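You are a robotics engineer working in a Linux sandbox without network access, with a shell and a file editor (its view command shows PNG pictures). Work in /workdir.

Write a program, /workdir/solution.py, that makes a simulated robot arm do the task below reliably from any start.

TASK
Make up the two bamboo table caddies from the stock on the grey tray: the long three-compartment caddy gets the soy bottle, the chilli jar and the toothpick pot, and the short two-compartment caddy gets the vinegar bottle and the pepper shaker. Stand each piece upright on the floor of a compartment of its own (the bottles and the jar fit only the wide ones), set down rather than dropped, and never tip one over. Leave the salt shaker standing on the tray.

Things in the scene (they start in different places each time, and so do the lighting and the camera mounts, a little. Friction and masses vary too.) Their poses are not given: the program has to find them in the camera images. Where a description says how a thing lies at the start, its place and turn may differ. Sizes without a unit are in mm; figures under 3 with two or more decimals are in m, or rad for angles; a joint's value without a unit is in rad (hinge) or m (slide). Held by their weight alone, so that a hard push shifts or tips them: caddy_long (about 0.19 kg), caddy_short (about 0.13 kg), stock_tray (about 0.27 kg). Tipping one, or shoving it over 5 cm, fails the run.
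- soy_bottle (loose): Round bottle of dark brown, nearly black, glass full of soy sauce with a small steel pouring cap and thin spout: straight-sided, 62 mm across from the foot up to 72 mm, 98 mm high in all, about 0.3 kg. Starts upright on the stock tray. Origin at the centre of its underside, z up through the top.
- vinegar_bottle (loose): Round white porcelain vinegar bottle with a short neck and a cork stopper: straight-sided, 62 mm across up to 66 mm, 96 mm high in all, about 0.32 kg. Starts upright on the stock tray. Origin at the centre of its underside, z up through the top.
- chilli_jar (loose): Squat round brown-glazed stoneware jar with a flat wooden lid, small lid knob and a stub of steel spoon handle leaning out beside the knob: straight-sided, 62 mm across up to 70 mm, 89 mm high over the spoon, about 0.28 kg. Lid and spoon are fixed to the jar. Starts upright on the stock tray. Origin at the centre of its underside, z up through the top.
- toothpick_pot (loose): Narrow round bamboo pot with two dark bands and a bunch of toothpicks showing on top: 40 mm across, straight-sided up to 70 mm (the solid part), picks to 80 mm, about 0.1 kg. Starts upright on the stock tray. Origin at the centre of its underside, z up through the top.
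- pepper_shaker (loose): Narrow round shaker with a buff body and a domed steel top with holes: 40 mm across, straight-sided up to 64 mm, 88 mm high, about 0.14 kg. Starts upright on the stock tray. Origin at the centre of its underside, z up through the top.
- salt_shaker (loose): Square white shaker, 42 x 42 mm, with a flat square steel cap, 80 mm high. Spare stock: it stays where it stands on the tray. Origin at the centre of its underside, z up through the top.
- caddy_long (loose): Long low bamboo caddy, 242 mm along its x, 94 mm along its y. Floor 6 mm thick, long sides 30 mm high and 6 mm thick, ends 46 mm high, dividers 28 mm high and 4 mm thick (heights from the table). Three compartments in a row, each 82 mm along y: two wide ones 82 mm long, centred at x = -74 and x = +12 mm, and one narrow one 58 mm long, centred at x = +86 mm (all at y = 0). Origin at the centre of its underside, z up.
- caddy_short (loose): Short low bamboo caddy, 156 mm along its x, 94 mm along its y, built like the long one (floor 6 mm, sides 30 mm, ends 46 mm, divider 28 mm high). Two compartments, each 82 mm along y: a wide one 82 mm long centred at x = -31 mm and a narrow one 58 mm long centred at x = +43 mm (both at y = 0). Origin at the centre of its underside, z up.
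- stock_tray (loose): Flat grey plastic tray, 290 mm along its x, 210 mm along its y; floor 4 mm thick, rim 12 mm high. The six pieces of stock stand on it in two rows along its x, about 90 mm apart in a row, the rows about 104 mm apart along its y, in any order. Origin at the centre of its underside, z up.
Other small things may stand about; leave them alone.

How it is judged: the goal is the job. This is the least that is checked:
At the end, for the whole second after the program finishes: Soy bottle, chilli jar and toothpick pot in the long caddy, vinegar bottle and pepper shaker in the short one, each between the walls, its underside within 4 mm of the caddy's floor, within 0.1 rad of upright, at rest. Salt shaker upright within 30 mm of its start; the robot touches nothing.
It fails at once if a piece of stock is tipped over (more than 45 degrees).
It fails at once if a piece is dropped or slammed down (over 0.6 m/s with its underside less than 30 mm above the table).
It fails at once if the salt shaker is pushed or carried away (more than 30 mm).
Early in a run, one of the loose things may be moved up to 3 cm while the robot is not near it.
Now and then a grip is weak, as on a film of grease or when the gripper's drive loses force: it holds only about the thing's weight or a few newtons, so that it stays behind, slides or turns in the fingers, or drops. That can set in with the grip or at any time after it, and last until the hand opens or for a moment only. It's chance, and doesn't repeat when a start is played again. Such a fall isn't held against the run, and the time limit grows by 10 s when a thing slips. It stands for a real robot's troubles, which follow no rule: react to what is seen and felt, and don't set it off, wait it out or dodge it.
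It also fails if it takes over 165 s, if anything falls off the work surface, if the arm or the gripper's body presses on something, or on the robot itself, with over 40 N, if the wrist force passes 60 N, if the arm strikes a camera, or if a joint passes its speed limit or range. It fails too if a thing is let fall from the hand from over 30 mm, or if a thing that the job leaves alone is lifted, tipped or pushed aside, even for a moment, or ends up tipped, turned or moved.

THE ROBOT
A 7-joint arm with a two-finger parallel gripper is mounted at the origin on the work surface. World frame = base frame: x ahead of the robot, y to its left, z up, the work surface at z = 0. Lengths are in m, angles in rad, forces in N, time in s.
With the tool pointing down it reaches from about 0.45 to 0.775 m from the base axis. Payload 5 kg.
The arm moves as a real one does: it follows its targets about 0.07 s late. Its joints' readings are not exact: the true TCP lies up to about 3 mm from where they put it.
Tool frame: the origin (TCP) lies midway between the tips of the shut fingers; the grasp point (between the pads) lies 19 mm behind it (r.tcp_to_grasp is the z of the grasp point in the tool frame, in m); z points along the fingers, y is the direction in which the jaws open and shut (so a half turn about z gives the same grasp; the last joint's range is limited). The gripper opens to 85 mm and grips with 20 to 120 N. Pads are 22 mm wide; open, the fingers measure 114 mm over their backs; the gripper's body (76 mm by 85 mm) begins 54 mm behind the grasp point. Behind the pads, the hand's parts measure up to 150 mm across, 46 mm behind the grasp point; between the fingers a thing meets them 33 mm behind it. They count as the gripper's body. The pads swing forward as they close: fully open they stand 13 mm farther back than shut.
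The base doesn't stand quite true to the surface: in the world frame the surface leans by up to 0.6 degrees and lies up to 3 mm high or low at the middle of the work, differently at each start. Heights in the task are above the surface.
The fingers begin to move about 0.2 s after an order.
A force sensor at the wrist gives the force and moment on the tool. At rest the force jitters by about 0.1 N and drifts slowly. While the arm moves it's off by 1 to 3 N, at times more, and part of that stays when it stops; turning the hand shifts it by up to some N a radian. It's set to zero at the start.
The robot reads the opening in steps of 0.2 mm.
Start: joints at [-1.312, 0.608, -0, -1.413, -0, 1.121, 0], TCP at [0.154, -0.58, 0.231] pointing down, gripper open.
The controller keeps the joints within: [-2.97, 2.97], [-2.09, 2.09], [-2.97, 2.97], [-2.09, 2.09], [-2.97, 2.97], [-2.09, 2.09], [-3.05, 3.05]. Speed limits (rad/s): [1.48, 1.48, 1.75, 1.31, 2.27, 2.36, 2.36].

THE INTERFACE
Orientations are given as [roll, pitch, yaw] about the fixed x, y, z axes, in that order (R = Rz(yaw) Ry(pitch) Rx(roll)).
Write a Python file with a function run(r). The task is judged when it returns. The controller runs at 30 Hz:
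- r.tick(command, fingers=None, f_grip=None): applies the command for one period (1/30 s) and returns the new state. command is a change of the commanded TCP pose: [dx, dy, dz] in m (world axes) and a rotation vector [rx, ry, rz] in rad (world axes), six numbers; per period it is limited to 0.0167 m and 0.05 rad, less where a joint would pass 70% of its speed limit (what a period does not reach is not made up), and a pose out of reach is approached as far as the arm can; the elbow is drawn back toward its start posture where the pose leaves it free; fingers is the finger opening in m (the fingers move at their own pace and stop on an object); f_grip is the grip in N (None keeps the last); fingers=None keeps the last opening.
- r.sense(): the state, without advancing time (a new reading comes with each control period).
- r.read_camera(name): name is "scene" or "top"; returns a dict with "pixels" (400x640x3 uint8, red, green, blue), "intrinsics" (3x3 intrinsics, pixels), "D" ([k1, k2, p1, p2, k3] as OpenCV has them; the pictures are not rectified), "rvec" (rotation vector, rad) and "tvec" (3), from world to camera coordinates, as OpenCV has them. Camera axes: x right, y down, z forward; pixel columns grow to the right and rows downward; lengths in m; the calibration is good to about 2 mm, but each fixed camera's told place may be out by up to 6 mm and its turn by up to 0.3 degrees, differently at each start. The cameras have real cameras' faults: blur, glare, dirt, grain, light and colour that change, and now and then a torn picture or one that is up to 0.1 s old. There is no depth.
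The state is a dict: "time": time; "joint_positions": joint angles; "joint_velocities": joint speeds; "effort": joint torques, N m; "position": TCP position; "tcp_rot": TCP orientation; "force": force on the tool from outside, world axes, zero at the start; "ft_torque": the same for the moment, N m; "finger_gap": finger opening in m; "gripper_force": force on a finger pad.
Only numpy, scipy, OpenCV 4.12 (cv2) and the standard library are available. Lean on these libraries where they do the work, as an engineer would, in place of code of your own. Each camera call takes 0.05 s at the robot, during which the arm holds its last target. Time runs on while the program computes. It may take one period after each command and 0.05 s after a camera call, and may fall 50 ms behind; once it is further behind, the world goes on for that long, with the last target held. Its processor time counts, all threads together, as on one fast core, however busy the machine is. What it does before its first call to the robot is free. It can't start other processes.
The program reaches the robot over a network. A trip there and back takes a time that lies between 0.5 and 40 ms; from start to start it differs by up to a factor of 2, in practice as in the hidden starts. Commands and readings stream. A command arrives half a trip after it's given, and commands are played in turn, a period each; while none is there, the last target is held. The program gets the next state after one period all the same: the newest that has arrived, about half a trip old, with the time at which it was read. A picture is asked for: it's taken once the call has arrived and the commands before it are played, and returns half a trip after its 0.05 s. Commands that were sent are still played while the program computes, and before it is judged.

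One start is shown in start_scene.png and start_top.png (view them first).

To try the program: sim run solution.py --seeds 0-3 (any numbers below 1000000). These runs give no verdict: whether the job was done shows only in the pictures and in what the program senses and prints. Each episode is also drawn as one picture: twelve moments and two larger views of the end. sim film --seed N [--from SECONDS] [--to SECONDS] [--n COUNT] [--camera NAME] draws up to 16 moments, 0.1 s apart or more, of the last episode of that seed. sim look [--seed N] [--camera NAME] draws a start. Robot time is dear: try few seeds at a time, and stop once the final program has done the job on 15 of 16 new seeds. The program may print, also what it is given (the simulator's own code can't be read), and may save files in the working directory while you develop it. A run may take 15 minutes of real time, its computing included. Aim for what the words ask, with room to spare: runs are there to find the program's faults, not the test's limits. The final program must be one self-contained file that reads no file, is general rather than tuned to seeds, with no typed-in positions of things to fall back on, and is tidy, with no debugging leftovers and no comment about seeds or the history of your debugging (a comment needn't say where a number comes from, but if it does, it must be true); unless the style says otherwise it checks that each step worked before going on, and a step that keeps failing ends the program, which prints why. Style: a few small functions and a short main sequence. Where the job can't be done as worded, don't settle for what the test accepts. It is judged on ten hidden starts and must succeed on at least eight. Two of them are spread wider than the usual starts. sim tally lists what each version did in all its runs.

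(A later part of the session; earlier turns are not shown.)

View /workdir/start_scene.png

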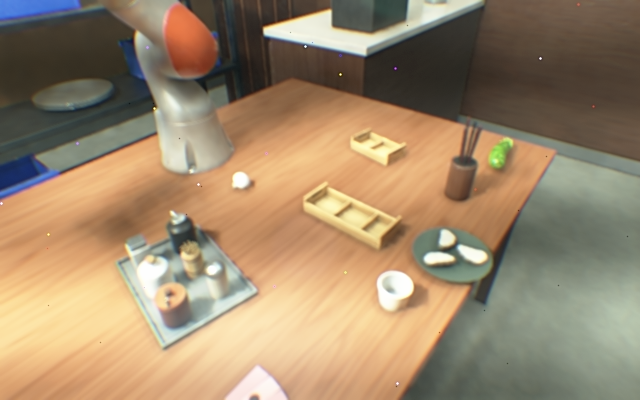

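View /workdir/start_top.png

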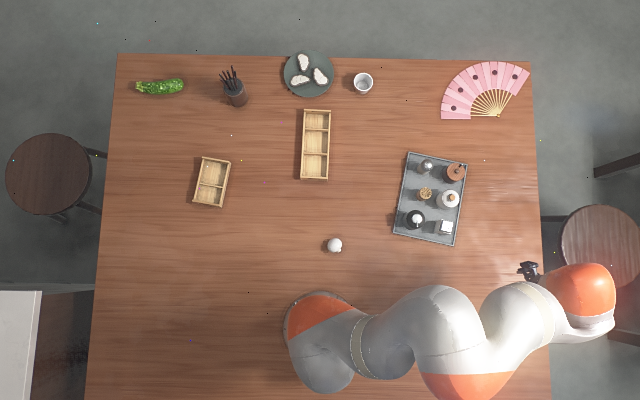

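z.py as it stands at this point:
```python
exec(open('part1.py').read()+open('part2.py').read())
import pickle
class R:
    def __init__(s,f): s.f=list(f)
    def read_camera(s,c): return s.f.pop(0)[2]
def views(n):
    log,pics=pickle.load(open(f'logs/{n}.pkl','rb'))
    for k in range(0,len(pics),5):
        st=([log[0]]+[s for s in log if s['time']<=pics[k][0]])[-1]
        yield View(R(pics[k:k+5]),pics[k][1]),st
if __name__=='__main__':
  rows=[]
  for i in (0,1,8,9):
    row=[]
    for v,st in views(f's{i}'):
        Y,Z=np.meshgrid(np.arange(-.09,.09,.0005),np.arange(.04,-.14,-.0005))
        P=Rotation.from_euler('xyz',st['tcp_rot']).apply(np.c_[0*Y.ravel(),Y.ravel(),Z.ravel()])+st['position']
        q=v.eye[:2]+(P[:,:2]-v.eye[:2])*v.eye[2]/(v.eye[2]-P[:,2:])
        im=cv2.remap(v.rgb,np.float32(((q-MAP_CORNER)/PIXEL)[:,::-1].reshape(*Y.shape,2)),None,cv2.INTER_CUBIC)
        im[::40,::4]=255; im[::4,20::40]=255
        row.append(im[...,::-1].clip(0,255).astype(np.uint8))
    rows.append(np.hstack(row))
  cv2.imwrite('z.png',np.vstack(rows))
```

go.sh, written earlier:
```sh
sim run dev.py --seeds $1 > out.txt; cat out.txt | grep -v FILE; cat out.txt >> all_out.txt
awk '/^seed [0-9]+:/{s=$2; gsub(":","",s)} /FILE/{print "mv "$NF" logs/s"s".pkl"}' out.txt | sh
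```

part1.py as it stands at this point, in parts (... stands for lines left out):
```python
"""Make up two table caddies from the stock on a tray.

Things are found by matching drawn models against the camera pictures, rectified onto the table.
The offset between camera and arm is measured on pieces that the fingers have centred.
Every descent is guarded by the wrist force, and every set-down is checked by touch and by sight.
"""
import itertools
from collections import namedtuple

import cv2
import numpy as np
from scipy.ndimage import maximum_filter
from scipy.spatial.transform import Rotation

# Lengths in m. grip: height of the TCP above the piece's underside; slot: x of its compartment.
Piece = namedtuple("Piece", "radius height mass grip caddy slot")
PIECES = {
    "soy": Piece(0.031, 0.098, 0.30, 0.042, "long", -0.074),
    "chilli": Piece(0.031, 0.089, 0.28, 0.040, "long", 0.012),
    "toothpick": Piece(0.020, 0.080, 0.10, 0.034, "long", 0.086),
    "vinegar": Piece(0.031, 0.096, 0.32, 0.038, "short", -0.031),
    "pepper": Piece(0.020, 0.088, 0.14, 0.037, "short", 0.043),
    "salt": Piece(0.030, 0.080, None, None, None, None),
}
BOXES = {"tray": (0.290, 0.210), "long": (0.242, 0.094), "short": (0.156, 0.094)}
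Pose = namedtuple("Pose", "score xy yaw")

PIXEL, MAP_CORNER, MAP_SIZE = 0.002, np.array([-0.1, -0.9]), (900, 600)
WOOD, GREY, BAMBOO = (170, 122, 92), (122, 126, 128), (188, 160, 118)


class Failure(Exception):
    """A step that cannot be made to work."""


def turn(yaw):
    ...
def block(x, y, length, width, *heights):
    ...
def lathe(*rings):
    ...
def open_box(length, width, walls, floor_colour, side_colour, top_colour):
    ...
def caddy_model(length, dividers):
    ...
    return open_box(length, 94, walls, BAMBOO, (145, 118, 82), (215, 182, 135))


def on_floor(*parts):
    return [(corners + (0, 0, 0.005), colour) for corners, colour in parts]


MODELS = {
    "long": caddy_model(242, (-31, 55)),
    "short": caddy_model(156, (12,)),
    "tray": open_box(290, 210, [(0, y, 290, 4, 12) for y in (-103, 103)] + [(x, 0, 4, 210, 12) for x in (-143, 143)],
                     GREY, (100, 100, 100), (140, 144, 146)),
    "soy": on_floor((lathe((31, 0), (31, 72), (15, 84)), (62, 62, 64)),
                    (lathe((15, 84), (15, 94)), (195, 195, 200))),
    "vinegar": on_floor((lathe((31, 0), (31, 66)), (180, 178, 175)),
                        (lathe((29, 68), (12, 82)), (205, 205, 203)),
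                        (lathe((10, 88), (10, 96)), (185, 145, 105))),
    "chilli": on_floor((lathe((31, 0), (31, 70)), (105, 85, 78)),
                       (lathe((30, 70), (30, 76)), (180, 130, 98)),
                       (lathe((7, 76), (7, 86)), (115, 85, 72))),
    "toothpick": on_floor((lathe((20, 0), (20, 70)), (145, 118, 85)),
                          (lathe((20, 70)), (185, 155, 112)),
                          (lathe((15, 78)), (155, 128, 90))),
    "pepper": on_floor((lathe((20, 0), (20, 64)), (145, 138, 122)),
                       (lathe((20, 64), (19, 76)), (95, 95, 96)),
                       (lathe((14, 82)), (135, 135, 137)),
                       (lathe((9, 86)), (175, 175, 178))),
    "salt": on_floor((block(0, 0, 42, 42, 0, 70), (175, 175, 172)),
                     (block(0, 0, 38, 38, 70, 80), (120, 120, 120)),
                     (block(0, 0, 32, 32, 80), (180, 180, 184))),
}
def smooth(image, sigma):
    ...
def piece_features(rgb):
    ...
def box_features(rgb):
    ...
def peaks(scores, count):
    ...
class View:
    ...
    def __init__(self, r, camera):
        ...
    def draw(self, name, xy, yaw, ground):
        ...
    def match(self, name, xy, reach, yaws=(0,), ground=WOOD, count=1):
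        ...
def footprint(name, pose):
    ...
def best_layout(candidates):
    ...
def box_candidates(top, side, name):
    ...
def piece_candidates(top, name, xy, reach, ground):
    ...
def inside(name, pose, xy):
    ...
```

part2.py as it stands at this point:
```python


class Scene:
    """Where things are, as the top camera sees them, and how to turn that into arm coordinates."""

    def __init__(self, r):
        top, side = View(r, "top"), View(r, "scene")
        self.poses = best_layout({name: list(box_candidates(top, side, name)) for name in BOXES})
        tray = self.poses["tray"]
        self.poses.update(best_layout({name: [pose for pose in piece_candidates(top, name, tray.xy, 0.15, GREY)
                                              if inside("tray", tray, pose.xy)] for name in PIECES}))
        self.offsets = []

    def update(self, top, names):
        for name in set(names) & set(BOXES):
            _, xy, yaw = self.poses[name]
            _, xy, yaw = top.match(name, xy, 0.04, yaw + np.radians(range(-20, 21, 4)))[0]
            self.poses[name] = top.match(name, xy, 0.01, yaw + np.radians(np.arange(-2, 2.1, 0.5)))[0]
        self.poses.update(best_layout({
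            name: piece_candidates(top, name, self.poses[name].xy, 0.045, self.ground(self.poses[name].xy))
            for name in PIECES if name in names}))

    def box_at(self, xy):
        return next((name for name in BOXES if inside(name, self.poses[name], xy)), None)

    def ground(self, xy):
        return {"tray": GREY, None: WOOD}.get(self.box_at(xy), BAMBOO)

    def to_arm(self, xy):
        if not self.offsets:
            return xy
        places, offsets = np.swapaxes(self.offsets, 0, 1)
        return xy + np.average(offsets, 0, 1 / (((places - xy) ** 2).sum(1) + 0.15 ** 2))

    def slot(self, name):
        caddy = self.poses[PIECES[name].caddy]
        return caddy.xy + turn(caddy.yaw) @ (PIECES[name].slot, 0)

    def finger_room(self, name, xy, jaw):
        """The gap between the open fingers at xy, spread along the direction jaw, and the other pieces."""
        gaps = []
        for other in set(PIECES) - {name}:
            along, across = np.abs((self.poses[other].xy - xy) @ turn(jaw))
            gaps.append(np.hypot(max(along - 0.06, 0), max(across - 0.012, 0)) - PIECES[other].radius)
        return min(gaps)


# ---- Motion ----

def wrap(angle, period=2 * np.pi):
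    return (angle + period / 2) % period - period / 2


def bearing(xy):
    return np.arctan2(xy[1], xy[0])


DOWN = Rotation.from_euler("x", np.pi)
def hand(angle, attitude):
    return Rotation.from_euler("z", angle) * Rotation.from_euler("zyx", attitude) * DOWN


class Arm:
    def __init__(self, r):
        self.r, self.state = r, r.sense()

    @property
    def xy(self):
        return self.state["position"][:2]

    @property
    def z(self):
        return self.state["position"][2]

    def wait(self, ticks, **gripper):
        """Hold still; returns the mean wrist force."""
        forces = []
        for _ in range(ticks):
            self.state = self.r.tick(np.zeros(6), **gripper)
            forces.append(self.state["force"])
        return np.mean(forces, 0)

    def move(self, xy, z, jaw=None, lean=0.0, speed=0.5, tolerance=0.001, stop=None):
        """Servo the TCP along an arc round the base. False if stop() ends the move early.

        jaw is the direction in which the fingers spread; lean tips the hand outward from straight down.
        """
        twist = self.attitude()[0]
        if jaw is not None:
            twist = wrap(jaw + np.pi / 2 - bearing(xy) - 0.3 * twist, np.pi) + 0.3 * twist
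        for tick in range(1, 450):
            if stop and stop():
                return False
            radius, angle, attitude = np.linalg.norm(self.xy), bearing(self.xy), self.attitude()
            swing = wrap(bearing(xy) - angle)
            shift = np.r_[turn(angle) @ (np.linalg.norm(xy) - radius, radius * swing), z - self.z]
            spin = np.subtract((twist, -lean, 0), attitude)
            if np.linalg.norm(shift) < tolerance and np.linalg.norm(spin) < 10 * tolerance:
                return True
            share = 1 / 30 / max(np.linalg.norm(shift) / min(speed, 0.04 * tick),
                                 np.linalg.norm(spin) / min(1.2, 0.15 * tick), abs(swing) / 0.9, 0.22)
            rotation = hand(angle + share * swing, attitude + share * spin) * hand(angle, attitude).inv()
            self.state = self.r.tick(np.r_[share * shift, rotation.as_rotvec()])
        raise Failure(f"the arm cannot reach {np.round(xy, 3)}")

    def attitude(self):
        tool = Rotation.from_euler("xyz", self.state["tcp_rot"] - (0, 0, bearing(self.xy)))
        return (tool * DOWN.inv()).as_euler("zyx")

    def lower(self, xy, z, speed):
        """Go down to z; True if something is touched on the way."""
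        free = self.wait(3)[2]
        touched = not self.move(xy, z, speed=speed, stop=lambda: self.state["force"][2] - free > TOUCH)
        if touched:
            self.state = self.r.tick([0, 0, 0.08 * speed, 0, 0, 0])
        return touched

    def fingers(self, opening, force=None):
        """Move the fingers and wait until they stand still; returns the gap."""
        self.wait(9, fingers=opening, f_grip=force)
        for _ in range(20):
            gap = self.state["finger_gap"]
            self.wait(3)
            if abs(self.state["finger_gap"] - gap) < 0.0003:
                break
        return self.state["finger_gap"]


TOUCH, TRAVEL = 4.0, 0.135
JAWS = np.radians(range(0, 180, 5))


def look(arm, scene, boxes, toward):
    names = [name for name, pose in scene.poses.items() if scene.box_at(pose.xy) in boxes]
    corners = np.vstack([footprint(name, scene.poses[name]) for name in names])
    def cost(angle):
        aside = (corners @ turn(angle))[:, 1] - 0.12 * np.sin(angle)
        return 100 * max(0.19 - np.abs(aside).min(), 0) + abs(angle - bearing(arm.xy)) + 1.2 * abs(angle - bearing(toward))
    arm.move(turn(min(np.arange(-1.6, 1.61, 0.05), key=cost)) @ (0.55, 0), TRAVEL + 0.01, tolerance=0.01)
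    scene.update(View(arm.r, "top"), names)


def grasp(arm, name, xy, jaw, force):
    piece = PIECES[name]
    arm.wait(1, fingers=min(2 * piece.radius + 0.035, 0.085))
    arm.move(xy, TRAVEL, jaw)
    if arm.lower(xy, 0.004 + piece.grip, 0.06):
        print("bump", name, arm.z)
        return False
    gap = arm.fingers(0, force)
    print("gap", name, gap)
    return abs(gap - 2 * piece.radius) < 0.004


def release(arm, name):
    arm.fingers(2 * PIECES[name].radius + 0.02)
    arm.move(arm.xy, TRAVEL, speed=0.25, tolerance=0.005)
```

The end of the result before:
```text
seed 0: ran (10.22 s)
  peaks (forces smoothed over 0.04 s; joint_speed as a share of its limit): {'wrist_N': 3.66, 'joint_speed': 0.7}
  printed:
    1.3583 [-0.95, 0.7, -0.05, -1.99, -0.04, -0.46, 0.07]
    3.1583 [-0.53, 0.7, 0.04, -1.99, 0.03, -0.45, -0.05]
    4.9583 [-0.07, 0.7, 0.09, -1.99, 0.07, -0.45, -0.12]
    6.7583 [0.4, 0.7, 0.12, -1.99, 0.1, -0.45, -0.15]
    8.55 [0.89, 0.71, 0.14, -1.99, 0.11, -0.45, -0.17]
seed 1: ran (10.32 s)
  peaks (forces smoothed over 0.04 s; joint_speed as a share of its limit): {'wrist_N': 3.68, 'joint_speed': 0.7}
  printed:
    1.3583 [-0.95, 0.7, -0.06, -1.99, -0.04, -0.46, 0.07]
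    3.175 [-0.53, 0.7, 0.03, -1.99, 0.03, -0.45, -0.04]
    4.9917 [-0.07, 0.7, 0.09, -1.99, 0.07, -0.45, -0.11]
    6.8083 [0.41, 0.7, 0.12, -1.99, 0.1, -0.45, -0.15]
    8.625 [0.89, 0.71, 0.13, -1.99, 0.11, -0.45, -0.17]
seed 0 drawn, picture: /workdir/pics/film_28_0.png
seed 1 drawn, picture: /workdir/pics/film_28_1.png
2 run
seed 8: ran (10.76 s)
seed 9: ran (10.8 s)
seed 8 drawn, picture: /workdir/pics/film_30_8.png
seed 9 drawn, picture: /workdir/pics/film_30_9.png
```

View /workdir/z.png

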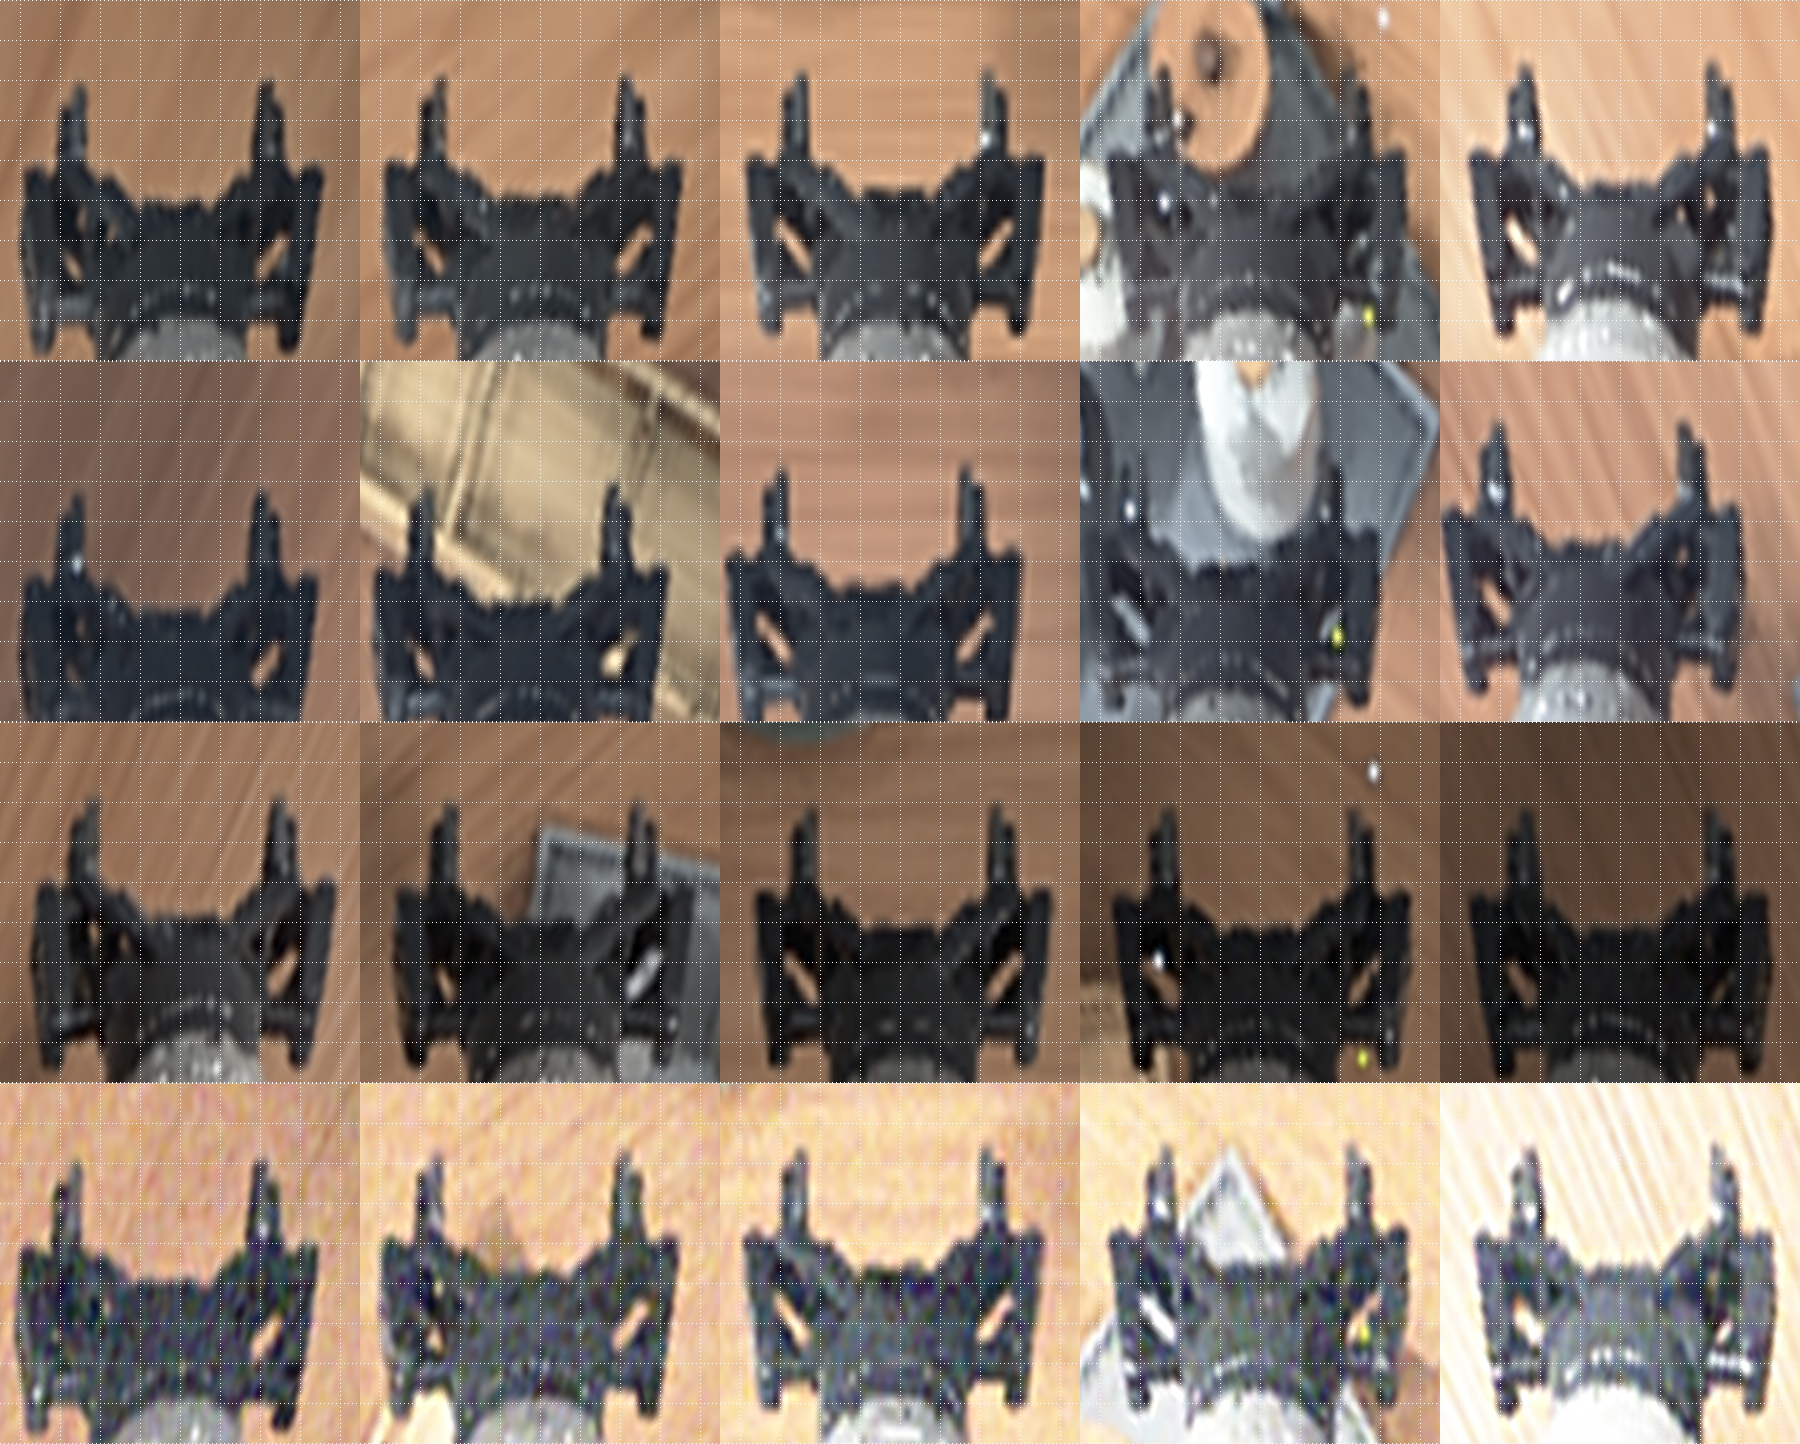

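```bash
cd /workdir; for i in 0 1 8 9; do cp logs/s$i.pkl logs/h$i.pkl; done; cp z.py dv.py; cat > hf.py <<'E'
from dv import *
np.set_printoptions(precision=1,suppress=True,linewidth=200)
LEAN=0.9
def model(p):
    def prism(outline,t,s): return np.array([(x,s*y,z) for y,z in outline for x in (-t,t)])/1000
    parts=[([(43,-13),(p[0],-13),(43,-50),(p[0],-50)],11),([(46,p[1]),(p[2],p[1]),(46,-64),(p[2],-64)],p[3]),
     ([(p[4],p[5]),(p[6],p[5]),(p[7],p[8]),(p[9],p[8])],p[10]),([(p[11],p[12]),(p[13],p[12]),(p[14],-100),(p[15],-100)],p[16]),([(0,p[17]),(p[18],p[17]),(0,p[20]),(p[18],p[20])],p[19]),([(0,p[21]),(60,p[21]),(0,p[22]),(60,p[22])],p[23])]
    return [(hand(0,(0,-LEAN,0)).apply(prism(o,t,s))+(0.05,0,.135),(55,55,58)) for o,t in parts for s in (-1,1)]
V=[(i,v,st) for i in (0,1,8,9) for v,st in views(f'h{i}')]
def ev(p,V=V):
    MODELS['hand']=model(p); out=[]
    for i,v,st in V:
        a=bearing(st['position']); xy=st['position'][:2]-turn(a)@(.05,0)
        m=v.match('hand',xy,.03,[a])[0]; out.append([m.score*100,*(xy-m.xy)*1000])
    return np.array(out)
p=np.array([49,-22,55,8,52,-58,74,66,-118,58,13,40,-66,52,10,22,19,-92,38,25,-125,-108,-116,8.])
best=ev(p)[:,0].mean(); print(ev(p).reshape(4,15))
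for step in (4,2,2,1):
    for k in range(len(p)):
        for d in (step,-step):
            while True:
                q=p.copy();q[k]+=d; s=ev(q)[:,0].mean()
                if s>best+.02: best,p=s,q
                else: break
    print(best,p)
print(ev(p).reshape(4,15))
ims=[]
for i,v,st in V[:5]:
    a=bearing(st['position']); xy=st['position'][:2]-turn(a)@(.05,0); m=v.match('hand',xy,.03,[a])[0]
    d=v.draw('hand',xy,a,WOOD); c=cv2.getRectSubPix(v.rgb,d.shape[1::-1],((m.xy-MAP_CORNER)/PIXEL)[::-1].tolist())
    ims.append(cv2.resize(np.vstack([d,c]),(300,600)))
cv2.imwrite('z.png',np.hstack(ims)[...,::-1].clip(0,255).astype(np.uint8))
E
python3 hf.py
```

View /workdir/z.png

```text
[[ 51.2  -2.3  -6.   50.7  -2.5  -3.9  56.4  -2.7  -3.2  17.7  -2.9  -2.8  43.8  -2.7  -1. ]
 [ 46.8   5.7 -18.2  47.1   7.6 -16.1  56.4   8.9 -14.6  18.6   6.9 -13.4  43.7  10.  -10.4]
 [ 41.4   1.7  -1.6  32.2   0.6   0.8  57.8   0.8   1.5  47.9   1.6   1.7  46.1   2.1   3.3]
 [ 48.   -5.8  -6.7  43.   -6.2  -4.8  52.4  -5.3  -3.9  34.4  -4.5  -2.7  36.1  -4.6  -0.1]]
51.83523530960083 [  49.  -18.   55.    8.   56.  -62.   74.   66. -114.   58.   13.   44.  -62.   48.    6.   14.   15.  -96.   38.   21. -101. -108. -108.    8.]
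53.85514316558838 [  47.  -20.   55.    8.   56.  -64.   74.   66. -116.   56.   13.   42.  -64.   52.    2.   14.   15.  -92.   38.   21.  -99. -108. -108.    8.]
53.96789293289184 [  47.  -22.   55.    8.   56.  -64.   74.   66. -116.   56.   13.   42.  -62.   52.    2.   14.   15.  -92.   38.   21.  -99. -108. -108.    8.]
54.25513334274292 [  47.  -22.   56.    8.   56.  -64.   73.   66. -115.   57.   13.   42.  -62.   52.    2.   14.   15.  -92.   38.   21.  -99. -108. -108.    8.]
[[ 63.   -3.6  -4.4  62.2  -3.7  -3.5  67.4  -3.8  -3.2  24.1  -4.8  -3.3  54.1  -3.9  -2.9]
 [ 59.6   4.6 -16.9  58.6   6.4 -15.9  67.4   7.6 -14.6  24.6   8.1 -13.3  53.3   8.6 -12.1]
 [ 53.4   0.2   0.3  41.5  -0.1   1.1  66.7   0.3   1.4  58.3   0.7   1.6  58.4   0.8   1.7]
 [ 58.7  -6.6  -5.6  54.9  -6.8  -4.   65.7  -6.4  -3.9  45.   -6.1  -3.3  48.1  -6.2  -2.5]]
```

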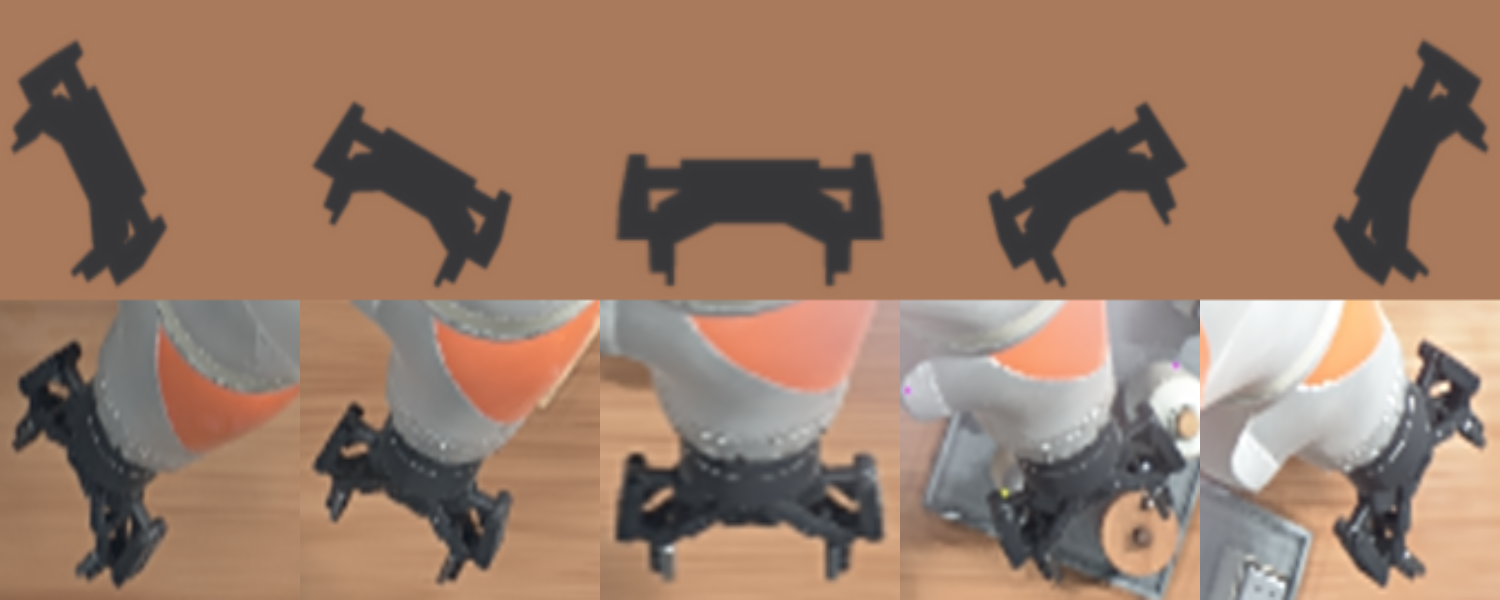

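```bash
cd /workdir; cat > z.py <<'E'
from dv import *
V=list(views('first1')); ims=[]
xy=np.array([.6724,-.333])-(.0043,-.018)
for v,st in V[2:]:
    if st['time'] > 60:
        print(st['time'],[(round(float(m.score),2),((m.xy-xy)*1000).round()) for m in v.match('toothpick',xy,.045,[0],BAMBOO,4)], v.match('toothpick',xy,.008,[0],BAMBOO))
        ims.append(cv2.resize(cv2.getRectSubPix(v.rgb,(80,80),((xy-MAP_CORNER)/PIXEL)[::-1].tolist()),(360,360),interpolation=cv2.INTER_CUBIC))
cv2.imwrite('z.png',np.hstack(ims)[...,::-1].clip(0,255).astype(np.uint8))
E
python3 z.py
```

View /workdir/z.png

```text
66.2667 [(0.2, array([-29.,  35.])), (0.16, array([-8.,  8.])), (0.13, array([ 30., -34.])), (0.11, array([30., 45.]))] [Pose(score=np.float32(0.16305853), xy=array([ 0.66026742, -0.30701471]), yaw=0)]
67.725 [(0.18, array([-9.,  9.])), (0.16, array([-29.,  34.])), (0.12, array([30., 44.])), (0.11, array([ 14., -45.]))] [Pose(score=np.float32(0.18412484), xy=array([ 0.658, -0.306]), yaw=0)]
84.0 [(0.18, array([-29.,  35.])), (0.16, array([-9.,  8.])), (0.16, array([ 30., -34.])), (0.11, array([30., 45.]))] [Pose(score=np.float32(0.1621189), xy=array([ 0.658, -0.306]), yaw=0)]
85.325 [(0.18, array([-10.,   9.])), (0.15, array([-29.,  34.])), (0.12, array([30., 43.])), (0.11, array([ 30., -34.]))] [Pose(score=np.float32(0.1813834), xy=array([ 0.658, -0.306]), yaw=0)]
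99.7833 [(0.18, array([ 30., -34.])), (0.17, array([-29.,  34.])), (0.15, array([-14.,   6.]))] [Pose(score=np.float32(0.14863011), xy=array([ 0.658, -0.306]), yaw=0)]
```

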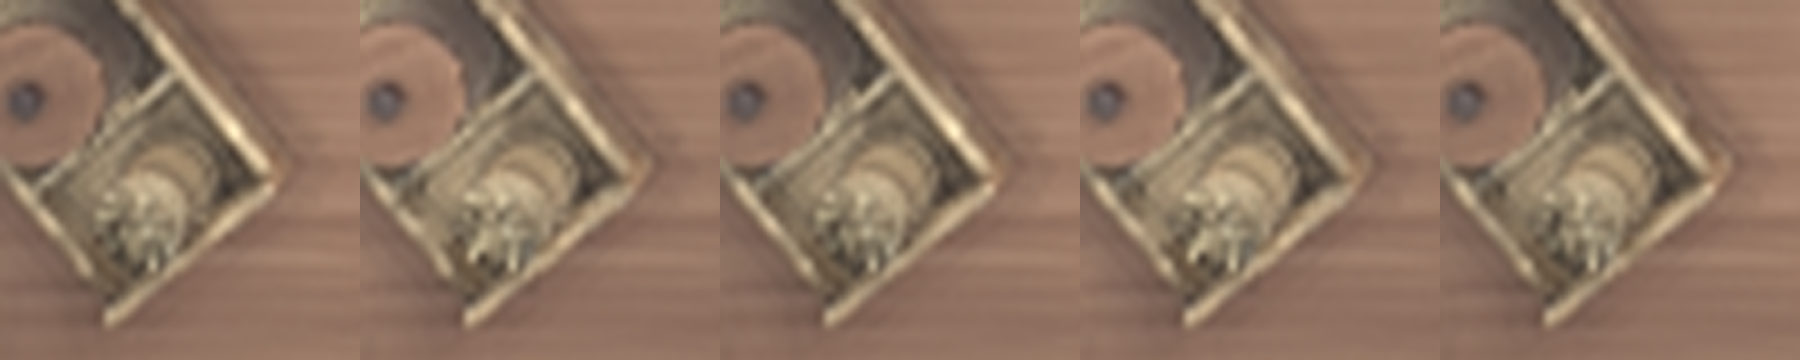

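```bash
cd /workdir; python3 - <<'E'
s=open('part1.py').read()
s=s.replace("The offset between camera and arm is measured on pieces that the fingers have centred.","The top camera is tied to the arm by finding the hand in its picture at several places.")
s=s.replace("0.30, 0.042","0.30, 0.043").replace("0.32, 0.038","0.32, 0.040")
s=s.replace('''WOOD, GREY, BAMBOO = (170, 122, 92), (122, 126, 128), (188, 160, 118)
''','''WOOD, GREY, BAMBOO, SHADED_BAMBOO = (170, 122, 92), (122, 126, 128), (188, 160, 118), (130, 110, 78)

TRAVEL = 0.135  # height of the empty hand's fingertips, or of a carried piece's underside
SHOW_LEAN = 0.9  # outward lean at which the top camera sees the hand past the arm
GRIP_FORCE, TOUCH_FORCE, TOUCH_SPEED = 25, 4.0, 0.008
JAWS = np.radians(range(0, 180, 5))
''')
s=s.replace('''MODELS = {
''','''def hand_model():
    """The open hand as it is shown to the camera; the origin is on the table, 50 mm inward of the TCP."""
    links = [(11, [(43, -13), (47, -13), (47, -50), (43, -50)]), (8, [(46, -22), (56, -22), (56, -64), (46, -64)]),
             (13, [(56, -64), (73, -64), (66, -115), (57, -115)]), (15, [(42, -62), (52, -62), (14, -100), (2, -100)]),
             (21, [(0, -92), (38, -92), (38, -99), (0, -99)]), (8, [(0, -108), (60, -108)])]
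    shown = Rotation.from_euler("xy", (np.pi, -SHOW_LEAN))
    return [(shown.apply([(x, side * y, z) for y, z in outline for x in (-depth, depth)]) / 1000 + (0.05, 0, TRAVEL),
             (55, 55, 58)) for depth, outline in links for side in (-1, 1)]


MODELS = {
    "hand": hand_model(),
''')
open('part1.py','w').write(s)
s=open('part2.py').read()
s=s.replace("        self.offsets = []\n","        self.correction = np.array([1, 0j])\n")
a=s.index("    def update(");b=s.index("    def box_at")
s=s[:a]+'''    def update(self, top, dropped=None):
        """Find everything again near where it was, and a dropped piece in a wider area."""
        for name in BOXES:
            _, xy, yaw = self.poses[name]
            _, xy, yaw = top.match(name, xy, 0.04, yaw + np.radians(range(-16, 17, 4)))[0]
            self.poses[name] = top.match(name, xy, 0.01, yaw + np.radians(np.linspace(-2, 2, 7)))[0]
        candidates = {}
        for name in PIECES:
            xy, reach = self.poses[name].xy, 0.15 if name == dropped else 0.045
            candidates[name] = [pose._replace(score=pose.score - 0.1 * np.linalg.norm(pose.xy - xy) / reach)
                                for pose in piece_candidates(top, name, xy, reach, self.ground(xy))]
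        self.poses.update(best_layout(candidates))

'''+s[b:]
s=s.replace("self.box_at(xy), BAMBOO)","self.box_at(xy), SHADED_BAMBOO)")
a=s.index("    def to_arm(");b=s.index("    def slot")
s=s[:a]+'''    def floor(self, xy):
        return {"tray": 0.004, None: 0.0}.get(self.box_at(xy), 0.006)

    def to_arm(self, xy):
        place = np.polyval(self.correction, complex(*xy))
        return np.array([place.real, place.imag])

    def in_slot(self, name):
        off = (self.poses[name].xy - self.slot(name)) @ turn(self.poses[PIECES[name].caddy].yaw)
        return bool(np.all(np.abs(off) < (0.014, 0.045 - PIECES[name].radius)))

'''+s[b:]
s=s.replace("> TOUCH)","> TOUCH_FORCE)")
s=s[:s.index("TOUCH, TRAVEL")]
open('part2.py','w').write(s)
open('part3.py','w').write('''# ---- The job ----

def calibrate(arm, scene):
    """Show the hand to the top camera along an arc; fit the shift, turn and scale from camera to arm."""
    pairs = []
    for angle in np.linspace(-1.05, 1.05, 5):
        arm.move(turn(angle) @ (0.68, 0), TRAVEL, angle + np.pi / 2, SHOW_LEAN)
        arm.wait(3)
        xy = arm.xy - turn(angle) @ (0.05, 0)
        seen = View(arm.r, "top").match("hand", xy, 0.03, [angle])[0]
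        print("hand %.2f" % seen.score, (xy - seen.xy) * 1000, end=" ")  #D
        if seen.score > 0.3:
            pairs.append((complex(*seen.xy), complex(*xy)))
    if len(pairs) < 2:
        raise Failure("the top camera cannot make out the hand")
    scene.correction = np.polyfit(*zip(*pairs), 1)


def look(arm, scene, dropped=None):
    """Swing aside, by the shortest way that leaves everything in the top camera's view, and look."""
    corners = np.vstack([footprint(*thing) for thing in scene.poses.items()])

    def cost(angle):
        aside = (corners @ turn(angle))[:, 1] - 0.12 * np.sin(angle)  # parallax shifts the arm outward
        way = abs(angle - bearing(arm.xy)) + 1.2 * abs(angle - bearing(scene.poses["tray"].xy))
        return way + 100 * max(0.19 - np.abs(aside).min(), 0)

    arm.move(turn(min(np.linspace(-1.6, 1.6, 65), key=cost)) @ (0.55, 0), TRAVEL + 0.01, tolerance=0.01)
    old = dict(scene.poses)  #D
    scene.update(View(arm.r, "top"), dropped)
    print("\\n t=%.1f" % arm.state["time"], *["%s %.2f" % (n[:3], p.score) + (" MOVED %s" % ((p.xy - old[n].xy) * 1000) if np.linalg.norm(p.xy - old[n].xy) > .004 else "") + (" err %s" % ((p.xy - scene.slot(n)) @ turn(scene.poses[PIECES[n].caddy].yaw) * 1000) if old[n].score == 0 else "") for n, p in scene.poses.items()], end=" | ")  #D


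def transfer(arm, scene, name):
    piece, seen = PIECES[name], scene.poses[name].xy
    start, goal = scene.to_arm(seen), scene.to_arm(scene.slot(name))
    jaw = max(JAWS, key=lambda jaw: scene.finger_room(name, seen, jaw))
    arm.wait(1, fingers=min(2 * piece.radius + 0.028, 0.085))
    arm.move(start, TRAVEL, jaw)
    bumped = arm.lower(start, scene.floor(seen) + piece.grip, 0.06)
    gap = 0 if bumped else arm.fingers(0, GRIP_FORCE)
    print(name, "room %.0f gap %.1f" % (scene.finger_room(name, seen, jaw) * 1000, gap * 1000), end=" ")  #D
    if abs(gap - 2 * piece.radius) < 0.004:
        slipping = lambda: arm.state["finger_gap"] < gap - 0.002 or arm.state["gripper_force"] < GRIP_FORCE / 2
        if not arm.move(start, TRAVEL - 0.01 + piece.grip, speed=0.12, tolerance=0.004, stop=slipping):
            print("SLIP lift", arm.state["time"], end=" ")  #D
            if arm.fingers(0) > 0.005:
                arm.lower(start, piece.grip - 0.01, TOUCH_SPEED)
        else:
            gone = lambda: arm.state["finger_gap"] < 0.005
            if arm.move(goal, TRAVEL - 0.01 + piece.grip, scene.poses[piece.caddy].yaw + np.pi / 2, speed=0.35, stop=gone):
                arm.lower(goal, 0.05 + piece.grip, 0.1) or arm.lower(goal, piece.grip - 0.008, TOUCH_SPEED)
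                print("down %.1f gap %.1f" % ((arm.z - piece.grip - 0.006) * 1000, arm.state["finger_gap"] * 1000), end=" ")  #D
            else:  #D
                print("SLIP carry", arm.state["time"], end=" ")  #D
        scene.poses[name] = Pose(0, 2 * arm.xy - scene.to_arm(arm.xy), 0)
    dropped = arm.state["finger_gap"] < 0.005
    arm.fingers(2 * piece.radius + 0.02)
    arm.move(arm.xy, max(arm.z, TRAVEL), speed=0.25, tolerance=0.005)
    return name if dropped else None


def run(r):
    arm, scene = Arm(r), Scene(r)
    calibrate(arm, scene)
    dropped, done = None, []
    for _ in range(8):
        look(arm, scene, dropped)
        waiting = [name for name in PIECES if PIECES[name].caddy and not scene.in_slot(name) and scene.poses[name].score > .25]
        if not waiting:
            return
        name = max(waiting, key=lambda n: max(scene.finger_room(n, scene.poses[n].xy, j) for j in JAWS))
        dropped = transfer(arm, scene, name)
''')
E
cat part1.py part2.py part3.py wrap.py > dev.py; time sh go.sh 4-11
```

```text
seed 4: ran (117.73 s, 6.62 s of it while the program computed)
  peaks (forces smoothed over 0.04 s; joint_speed as a share of its limit): {'wrist_N': 38.01, 'joint_speed': 0.7}
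  printed:
    hand 0.64 [ 7.7 -4.4] hand 0.57 [ 8.4 -2.5] hand 0.46 [ 8.1 -0.5] hand 0.54 [6.8 0.9] hand 0.66 [5.5 1.8] 
     t=14.7 tra 0.60 lon 0.58 MOVED [-8.3 16. ] sho 0.60 soy 0.64 MOVED [ 5.4 -2.8] chi 0.70 too 0.54 vin 0.78 MOVED [3.9 2.2] pep 0.43 MOVED [-3.   2.9] sal 0.63 | chilli room 26 gap 61.3 SLIP lift 19.625 
     t=22.5 tra 0.60 lon 0.59 sho 0.60 soy 0.63 chi 0.67 MOVED [-4.3 -4.6] err [  28.3 -268.8] too 0.55 vin 0.78 pep 0.45 sal 0.64 | chilli room 25 gap 61.3 down -0.4 gap 61.3 
     t=38.4 tra 0.63 lon 0.55 sho 0.60 soy 0.67 chi 0.39 err [-2.  -2.6] too 0.64 vin 0.78 pep 0.45 sal 0.64 | soy room 52 gap 61.3 SLIP lift 43.8 
     t=49.4 tra 0.63 lon 0.57 sho 0.60 soy 0.68 err [  28.2 -287.1] chi 0.40 too 0.65 vin 0.78 pep 0.45 sal 0.64 | soy room 51 gap 61.3 down -0.7 gap 61.3 
     t=65.9 tra 0.65 lon 0.48 sho 0.60 soy 0.38 err [ 2.7 -2. ] chi 0.37 too 0.63 vin 0.78 pep 0.44 sal 0.64 | vinegar room 49 gap 61.3 down 0.6 gap 61.1 
     t=81.9 tra 0.66 lon 0.49 sho 0.44 soy 0.38 chi 0.45 too 0.63 vin 0.59 err [1.5 2.1] pep 0.46 sal 0.70 | toothpick room 48 gap 39.4 down -0.7 gap 39.4 
     t=99.4 tra 0.72 lon 0.45 sho 0.45 soy 0.38 chi 0.39 too 0.27 err [-0.3 -2.1] vin 0.59 pep 0.45 sal 0.68 | pepper room 30 gap 40.0 down 1.7 gap 40.0 
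seed 5: ran (99.6 s, 5.51 s of it while the program computed)
  peaks (forces smoothed over 0.04 s; joint_speed as a share of its limit): {'wrist_N': 17.72, 'joint_speed': 0.7}
  printed:
    hand 0.55 [ 3.  -4.5] hand 0.19 [ 3.5 -2.2] hand 0.58 [ 3.3 -1.5] hand 0.45 [ 2.6 -0.5] hand 0.50 [1.6 0.1] 
     t=14.2 tra 0.60 lon 0.71 MOVED [ 17.9 -13.8] sho 0.62 soy 0.57 MOVED [-4.4 -2.6] chi 0.71 too 0.51 vin 0.68 pep 0.42 MOVED [-3.6  1.8] sal 0.48 | soy room 29 gap 61.1 down 3.2 gap 61.1 
     t=31.5 tra 0.63 lon 0.66 sho 0.62 soy 0.42 err [0.5 0.8] chi 0.71 too 0.49 vin 0.67 pep 0.50 sal 0.47 | pepper room 30 gap 40.0 down 6.2 gap 40.0 
     t=47.7 tra 0.64 lon 0.64 sho 0.62 soy 0.43 chi 0.72 too 0.52 vin 0.71 pep 0.30 err [-2.  -0.7] sal 0.50 | vinegar room 27 gap 61.1 down 5.8 gap 61.0 
     t=64.6 tra 0.66 lon 0.64 sho 0.52 soy 0.44 chi 0.74 too 0.52 vin 0.41 err [-2.6  0.1] pep 0.30 sal 0.55 | chilli room 51 gap 61.3 down 3.5 gap 61.1 
     t=81.8 tra 0.73 lon 0.60 sho 0.50 soy 0.42 chi 0.46 err [-0.1 -1.6] too 0.60 vin 0.44 pep 0.30 sal 0.54 | toothpick room 46 gap 39.3 down 8.6 gap 39.1 
seed 6: ran (100.04 s, 5.5 s of it while the program computed)
  peaks (forces smoothed over 0.04 s; joint_speed as a share of its limit): {'wrist_N': 18.26, 'joint_speed': 0.7}
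  printed:
    hand 0.62 [-1.   2.3] hand 0.31 [0.6 0.9] hand 0.63 [3.2 0.2] hand 0.56 [6.1 1.4] hand 0.63 [7.  4.4] 
     t=14.9 tra 0.62 lon 0.66 MOVED [-17.2  -9.4] sho 0.60 soy 0.69 MOVED [3.9 2.2] chi 0.71 too 0.61 vin 0.65 MOVED [-4.1  1.8] pep 0.44 sal 0.54 MOVED [-3.1 -2.7] | vinegar room 36 gap 61.1 down 1.3 gap 61.1 
     t=32.7 tra 0.64 lon 0.67 sho 0.49 soy 0.70 chi 0.72 too 0.60 vin 0.51 err [2.5 2.3] pep 0.45 sal 0.57 | toothpick room 25 gap 39.4 down -1.4 gap 39.4 
     t=50.1 tra 0.65 lon 0.59 sho 0.50 soy 0.75 chi 0.73 too 0.22 err [ 1.6 -0. ] vin 0.52 pep 0.44 sal 0.48 | soy room 51 gap 61.3 down 13.1 gap 60.8 
     t=64.3 tra 0.66 lon 0.54 sho 0.50 soy 0.53 err [-0.6 -1.2] chi 0.73 too 0.23 vin 0.52 pep 0.51 sal 0.49 | pepper room 38 gap 40.0 down 0.4 gap 40.0 
     t=81.2 tra 0.70 lon 0.55 sho 0.44 soy 0.53 chi 0.74 too 0.22 vin 0.50 pep 0.35 err [2.2 0.5] sal 0.57 | chilli room 48 gap 61.3 down -0.3 gap 61.3 
seed 7: ran (102.98 s, 5.61 s of it while the program computed)
  peaks (forces smoothed over 0.04 s; joint_speed as a share of its limit): {'wrist_N': 18.05, 'joint_speed': 0.7}
  printed:
    hand 0.52 [-2.1 -0.3] hand 0.48 [-0.5 -0.8] hand 0.53 [ 1.8 -0.8] hand 0.35 [ 3.6 -0. ] hand 0.49 [5.6 2.8] 
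     t=14.3 tra 0.67 lon 0.60 sho 0.53 MOVED [22.7  7.9] soy 0.57 MOVED [5.7 2.3] chi 0.57 MOVED [-3.7  2.6] too 0.58 vin 0.54 MOVED [-4.1 -2. ] pep 0.50 MOVED [ 3.9 -2.6] sal 0.47 | pepper room 37 gap 39.9 down -3.6 gap 39.9 
     t=31.6 tra 0.69 lon 0.59 sho 0.51 soy 0.59 chi 0.59 too 0.59 vin 0.55 pep 0.41 MOVED [3.1 4.9] err [ 5.  -2.8] sal 0.47 | soy room 51 gap 61.4 down -0.4 gap 61.3 
     t=49.1 tra 0.68 lon 0.55 sho 0.51 soy 0.53 err [-0.7  0.1] chi 0.58 too 0.59 vin 0.55 pep 0.42 sal 0.48 | vinegar room 32 gap 61.3 down -4.1 gap 61.1 
     t=66.2 tra 0.74 lon 0.54 sho 0.44 soy 0.53 chi 0.59 too 0.64 vin 0.50 err [ 0.5 -1.3] pep 0.42 sal 0.48 | toothpick room 46 gap 39.4 down -0.9 gap 39.4 
     t=84.6 tra 0.75 lon 0.53 sho 0.43 soy 0.53 chi 0.59 too 0.26 MOVED [ 5.2 -1.2] err [ 5.6 -0.6] vin 0.50 pep 0.42 sal 0.49 | chilli room 39 gap 61.4 down -0.5 gap 61.3 
seed 8: ran (109.95 s, 5.75 s of it while the program computed)
  peaks (forces smoothed over 0.04 s; joint_speed as a share of its limit): {'wrist_N': 22.37, 'joint_speed': 0.7}
  printed:
    hand 0.54 [0.3 0.3] hand 0.39 [-0.2  0.9] hand 0.67 [0.3 1.4] hand 0.60 [0.7 1.5] hand 0.63 [0.9 2. ] 
     t=14.9 tra 0.62 lon 0.65 MOVED [16.3  4.4] sho 0.66 soy 0.55 chi 0.65 too 0.56 MOVED [ 1.1 -4.3] vin 0.61 MOVED [ 4.9 -1.3] pep 0.42 MOVED [-1.4  4.5] sal 0.36 | vinegar room 29 gap 61.3 down -1.0 gap 61.1 
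     t=33.8 tra 0.61 lon 0.64 sho 0.52 soy 0.62 chi 0.63 too 0.60 vin 0.60 err [ 3.1 -0.8] pep 0.45 sal 0.41 | toothpick room 44 gap 39.4 down -1.2 gap 39.4 
     t=53.1 tra 0.62 lon 0.59 sho 0.53 soy 0.67 chi 0.62 too 0.24 MOVED [ -5.1 -10.6] err [-9.6 -6.7] vin 0.60 pep 0.44 sal 0.40 | chilli room 36 gap 61.3 down -0.9 gap 61.3 
     t=72.2 tra 0.63 lon 0.56 sho 0.52 soy 0.68 chi 0.25 MOVED [-2.3 -9.9] err [-6.7 -7.4] too 0.26 MOVED [4.3 6. ] vin 0.59 pep 0.46 sal 0.42 | soy room 41 gap 61.3 down -0.2 gap 61.1 
     t=90.7 tra 0.65 lon 0.49 sho 0.53 soy 0.46 err [ 0.1 -2. ] chi 0.25 MOVED [3.5 6. ] too 0.27 vin 0.59 pep 0.46 sal 0.51 | pepper room 34 gap 40.0 down -0.7 gap 40.0 
seed 9: stopped at 35.85 s: the program stopped with an error, or used up its computing time (35.85 s, 4.16 s of it while the program computed)
  peaks (forces smoothed over 0.04 s; joint_speed as a share of its limit): {'wrist_N': 10.78, 'joint_speed': 0.7}
  printed:
    Traceback (most recent call last):
      File "/workdir/dev.py", line 449, in run
        try: _run(W())
             ~~~~^^^^^
      File "/workdir/dev.py", line 434, in run
        dropped = transfer(arm, scene, name)
      File "/workdir/dev.py", line 412, in transfer
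        if arm.move(goal, TRAVEL - 0.01 + piece.grip, scene.poses[piece.caddy].yaw + np.pi / 2, speed=0.35, stop=gone):
           ~~~~~~~~^^^^^^^^^^^^^^^^^^^^^^^^^^^^^^^^^^^^^^^^^^^^^^^^^^^^^^^^^^^^^^^^^^^^^^^^^^^^^^^^^^^^^^^^^^^^^^^^^^^
      File "/workdir/dev.py", line 337, in move
        raise Failure(f"the arm cannot reach {np.round(xy, 3)}")
    program.Failure: the arm cannot reach [ 0.3 -0.1]
    hand 0.60 [-6.9 -5.5] hand 0.55 [-6.9 -4.2] hand 0.66 [-6.5 -3.8] hand 0.44 [-6.2 -3.3] hand 0.49 [-6.1 -2.5] 
seed 10: ran (102.11 s, 5.28 s of it while the program computed)
  peaks (forces smoothed over 0.04 s; joint_speed as a share of its limit): {'wrist_N': 15.18, 'joint_speed': 0.7}
  printed:
    hand 0.62 [ 1.7 -5. ] hand 0.56 [ 2.3 -3.4] hand 0.60 [ 2.4 -2. ] hand 0.31 [ 2.3 -1. ] hand 0.57 [ 1.1 -1.2] 
     t=14.1 tra 0.64 lon 0.69 sho 0.72 MOVED [-13.3   9.4] soy 0.55 MOVED [-4.2  3.7] chi 0.62 too 0.55 vin 0.64 MOVED [5.  2.3] pep 0.53 sal 0.34 | soy room 31 gap 61.3 down -1.0 gap 61.3 
     t=31.2 tra 0.62 lon 0.65 sho 0.74 soy 0.50 err [-1.1 -1.4] chi 0.63 too 0.56 vin 0.61 pep 0.50 sal 0.31 | toothpick room 38 gap 39.4 down -2.6 gap 39.4 
     t=48.7 tra 0.66 lon 0.60 sho 0.74 soy 0.51 chi 0.62 too 0.27 err [3.3 0.1] vin 0.61 pep 0.51 sal 0.32 | chilli room 31 gap 61.3 down 4.9 gap 61.0 
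     t=64.8 tra 0.68 lon 0.56 sho 0.74 soy 0.50 chi 0.46 err [ 0.4 -1.8] too 0.28 vin 0.61 pep 0.53 sal 0.32 | pepper room 38 gap 40.0 down -2.7 gap 40.0 
     t=82.5 tra 0.68 lon 0.56 sho 0.61 soy 0.50 chi 0.46 too 0.28 vin 0.63 pep 0.38 err [-0.8 -1.8] sal 0.40 | vinegar room 60 gap 61.3 down -3.4 gap 61.1 
seed 11: stopped at 52.79 s: the program stopped with an error, or used up its computing time (52.79 s, 4.09 s of it while the program computed)
  peaks (forces smoothed over 0.04 s; joint_speed as a share of its limit): {'wrist_N': 24.52, 'joint_speed': 0.7}
  printed:
    Traceback (most recent call last):
      File "/workdir/dev.py", line 449, in run
        try: _run(W())
             ~~~~^^^^^
      File "/workdir/dev.py", line 434, in run
        dropped = transfer(arm, scene, name)
      File "/workdir/dev.py", line 412, in transfer
        if arm.move(goal, TRAVEL - 0.01 + piece.grip, scene.poses[piece.caddy].yaw + np.pi / 2, speed=0.35, stop=gone):
           ~~~~~~~~^^^^^^^^^^^^^^^^^^^^^^^^^^^^^^^^^^^^^^^^^^^^^^^^^^^^^^^^^^^^^^^^^^^^^^^^^^^^^^^^^^^^^^^^^^^^^^^^^^^
      File "/workdir/dev.py", line 337, in move
        raise Failure(f"the arm cannot reach {np.round(xy, 3)}")
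    program.Failure: the arm cannot reach [0.4 0.2]
    hand 0.67 [ 6.1 -1.8] hand 0.50 [ 7.5 -2.4] hand 0.73 [10.3 -2.5] hand 0.72 [12.  -0.6] hand 0.79 [12.6  1.1] 
     t=14.2 tra 0.59 lon 0.41 MOVED [  6.1 -20.5] sho 0.62 soy 0.53 MOVED [6.4 0.9] chi 0.64 MOVED [ 3.  -4.4] too 0.62 vin 0.50 pep 0.42 sal 0.45 | chilli room 42 gap 61.3 down -0.7 gap 61.1 
seed 4 drawn, picture: /workdir/pics/film_38_4.png
seed 5 drawn, picture: /workdir/pics/film_38_5.png
seed 6 drawn, picture: /workdir/pics/film_38_6.png
seed 7 drawn, picture: /workdir/pics/film_38_7.png
seed 8 drawn, picture: /workdir/pics/film_38_8.png
seed 9 drawn, picture: /workdir/pics/film_38_9.png
seed 10 drawn, picture: /workdir/pics/film_38_10.png
seed 11 drawn, picture: /workdir/pics/film_38_11.png
8 run

real	3m33.291s
user	0m0.048s
sys	0m0.022s
```

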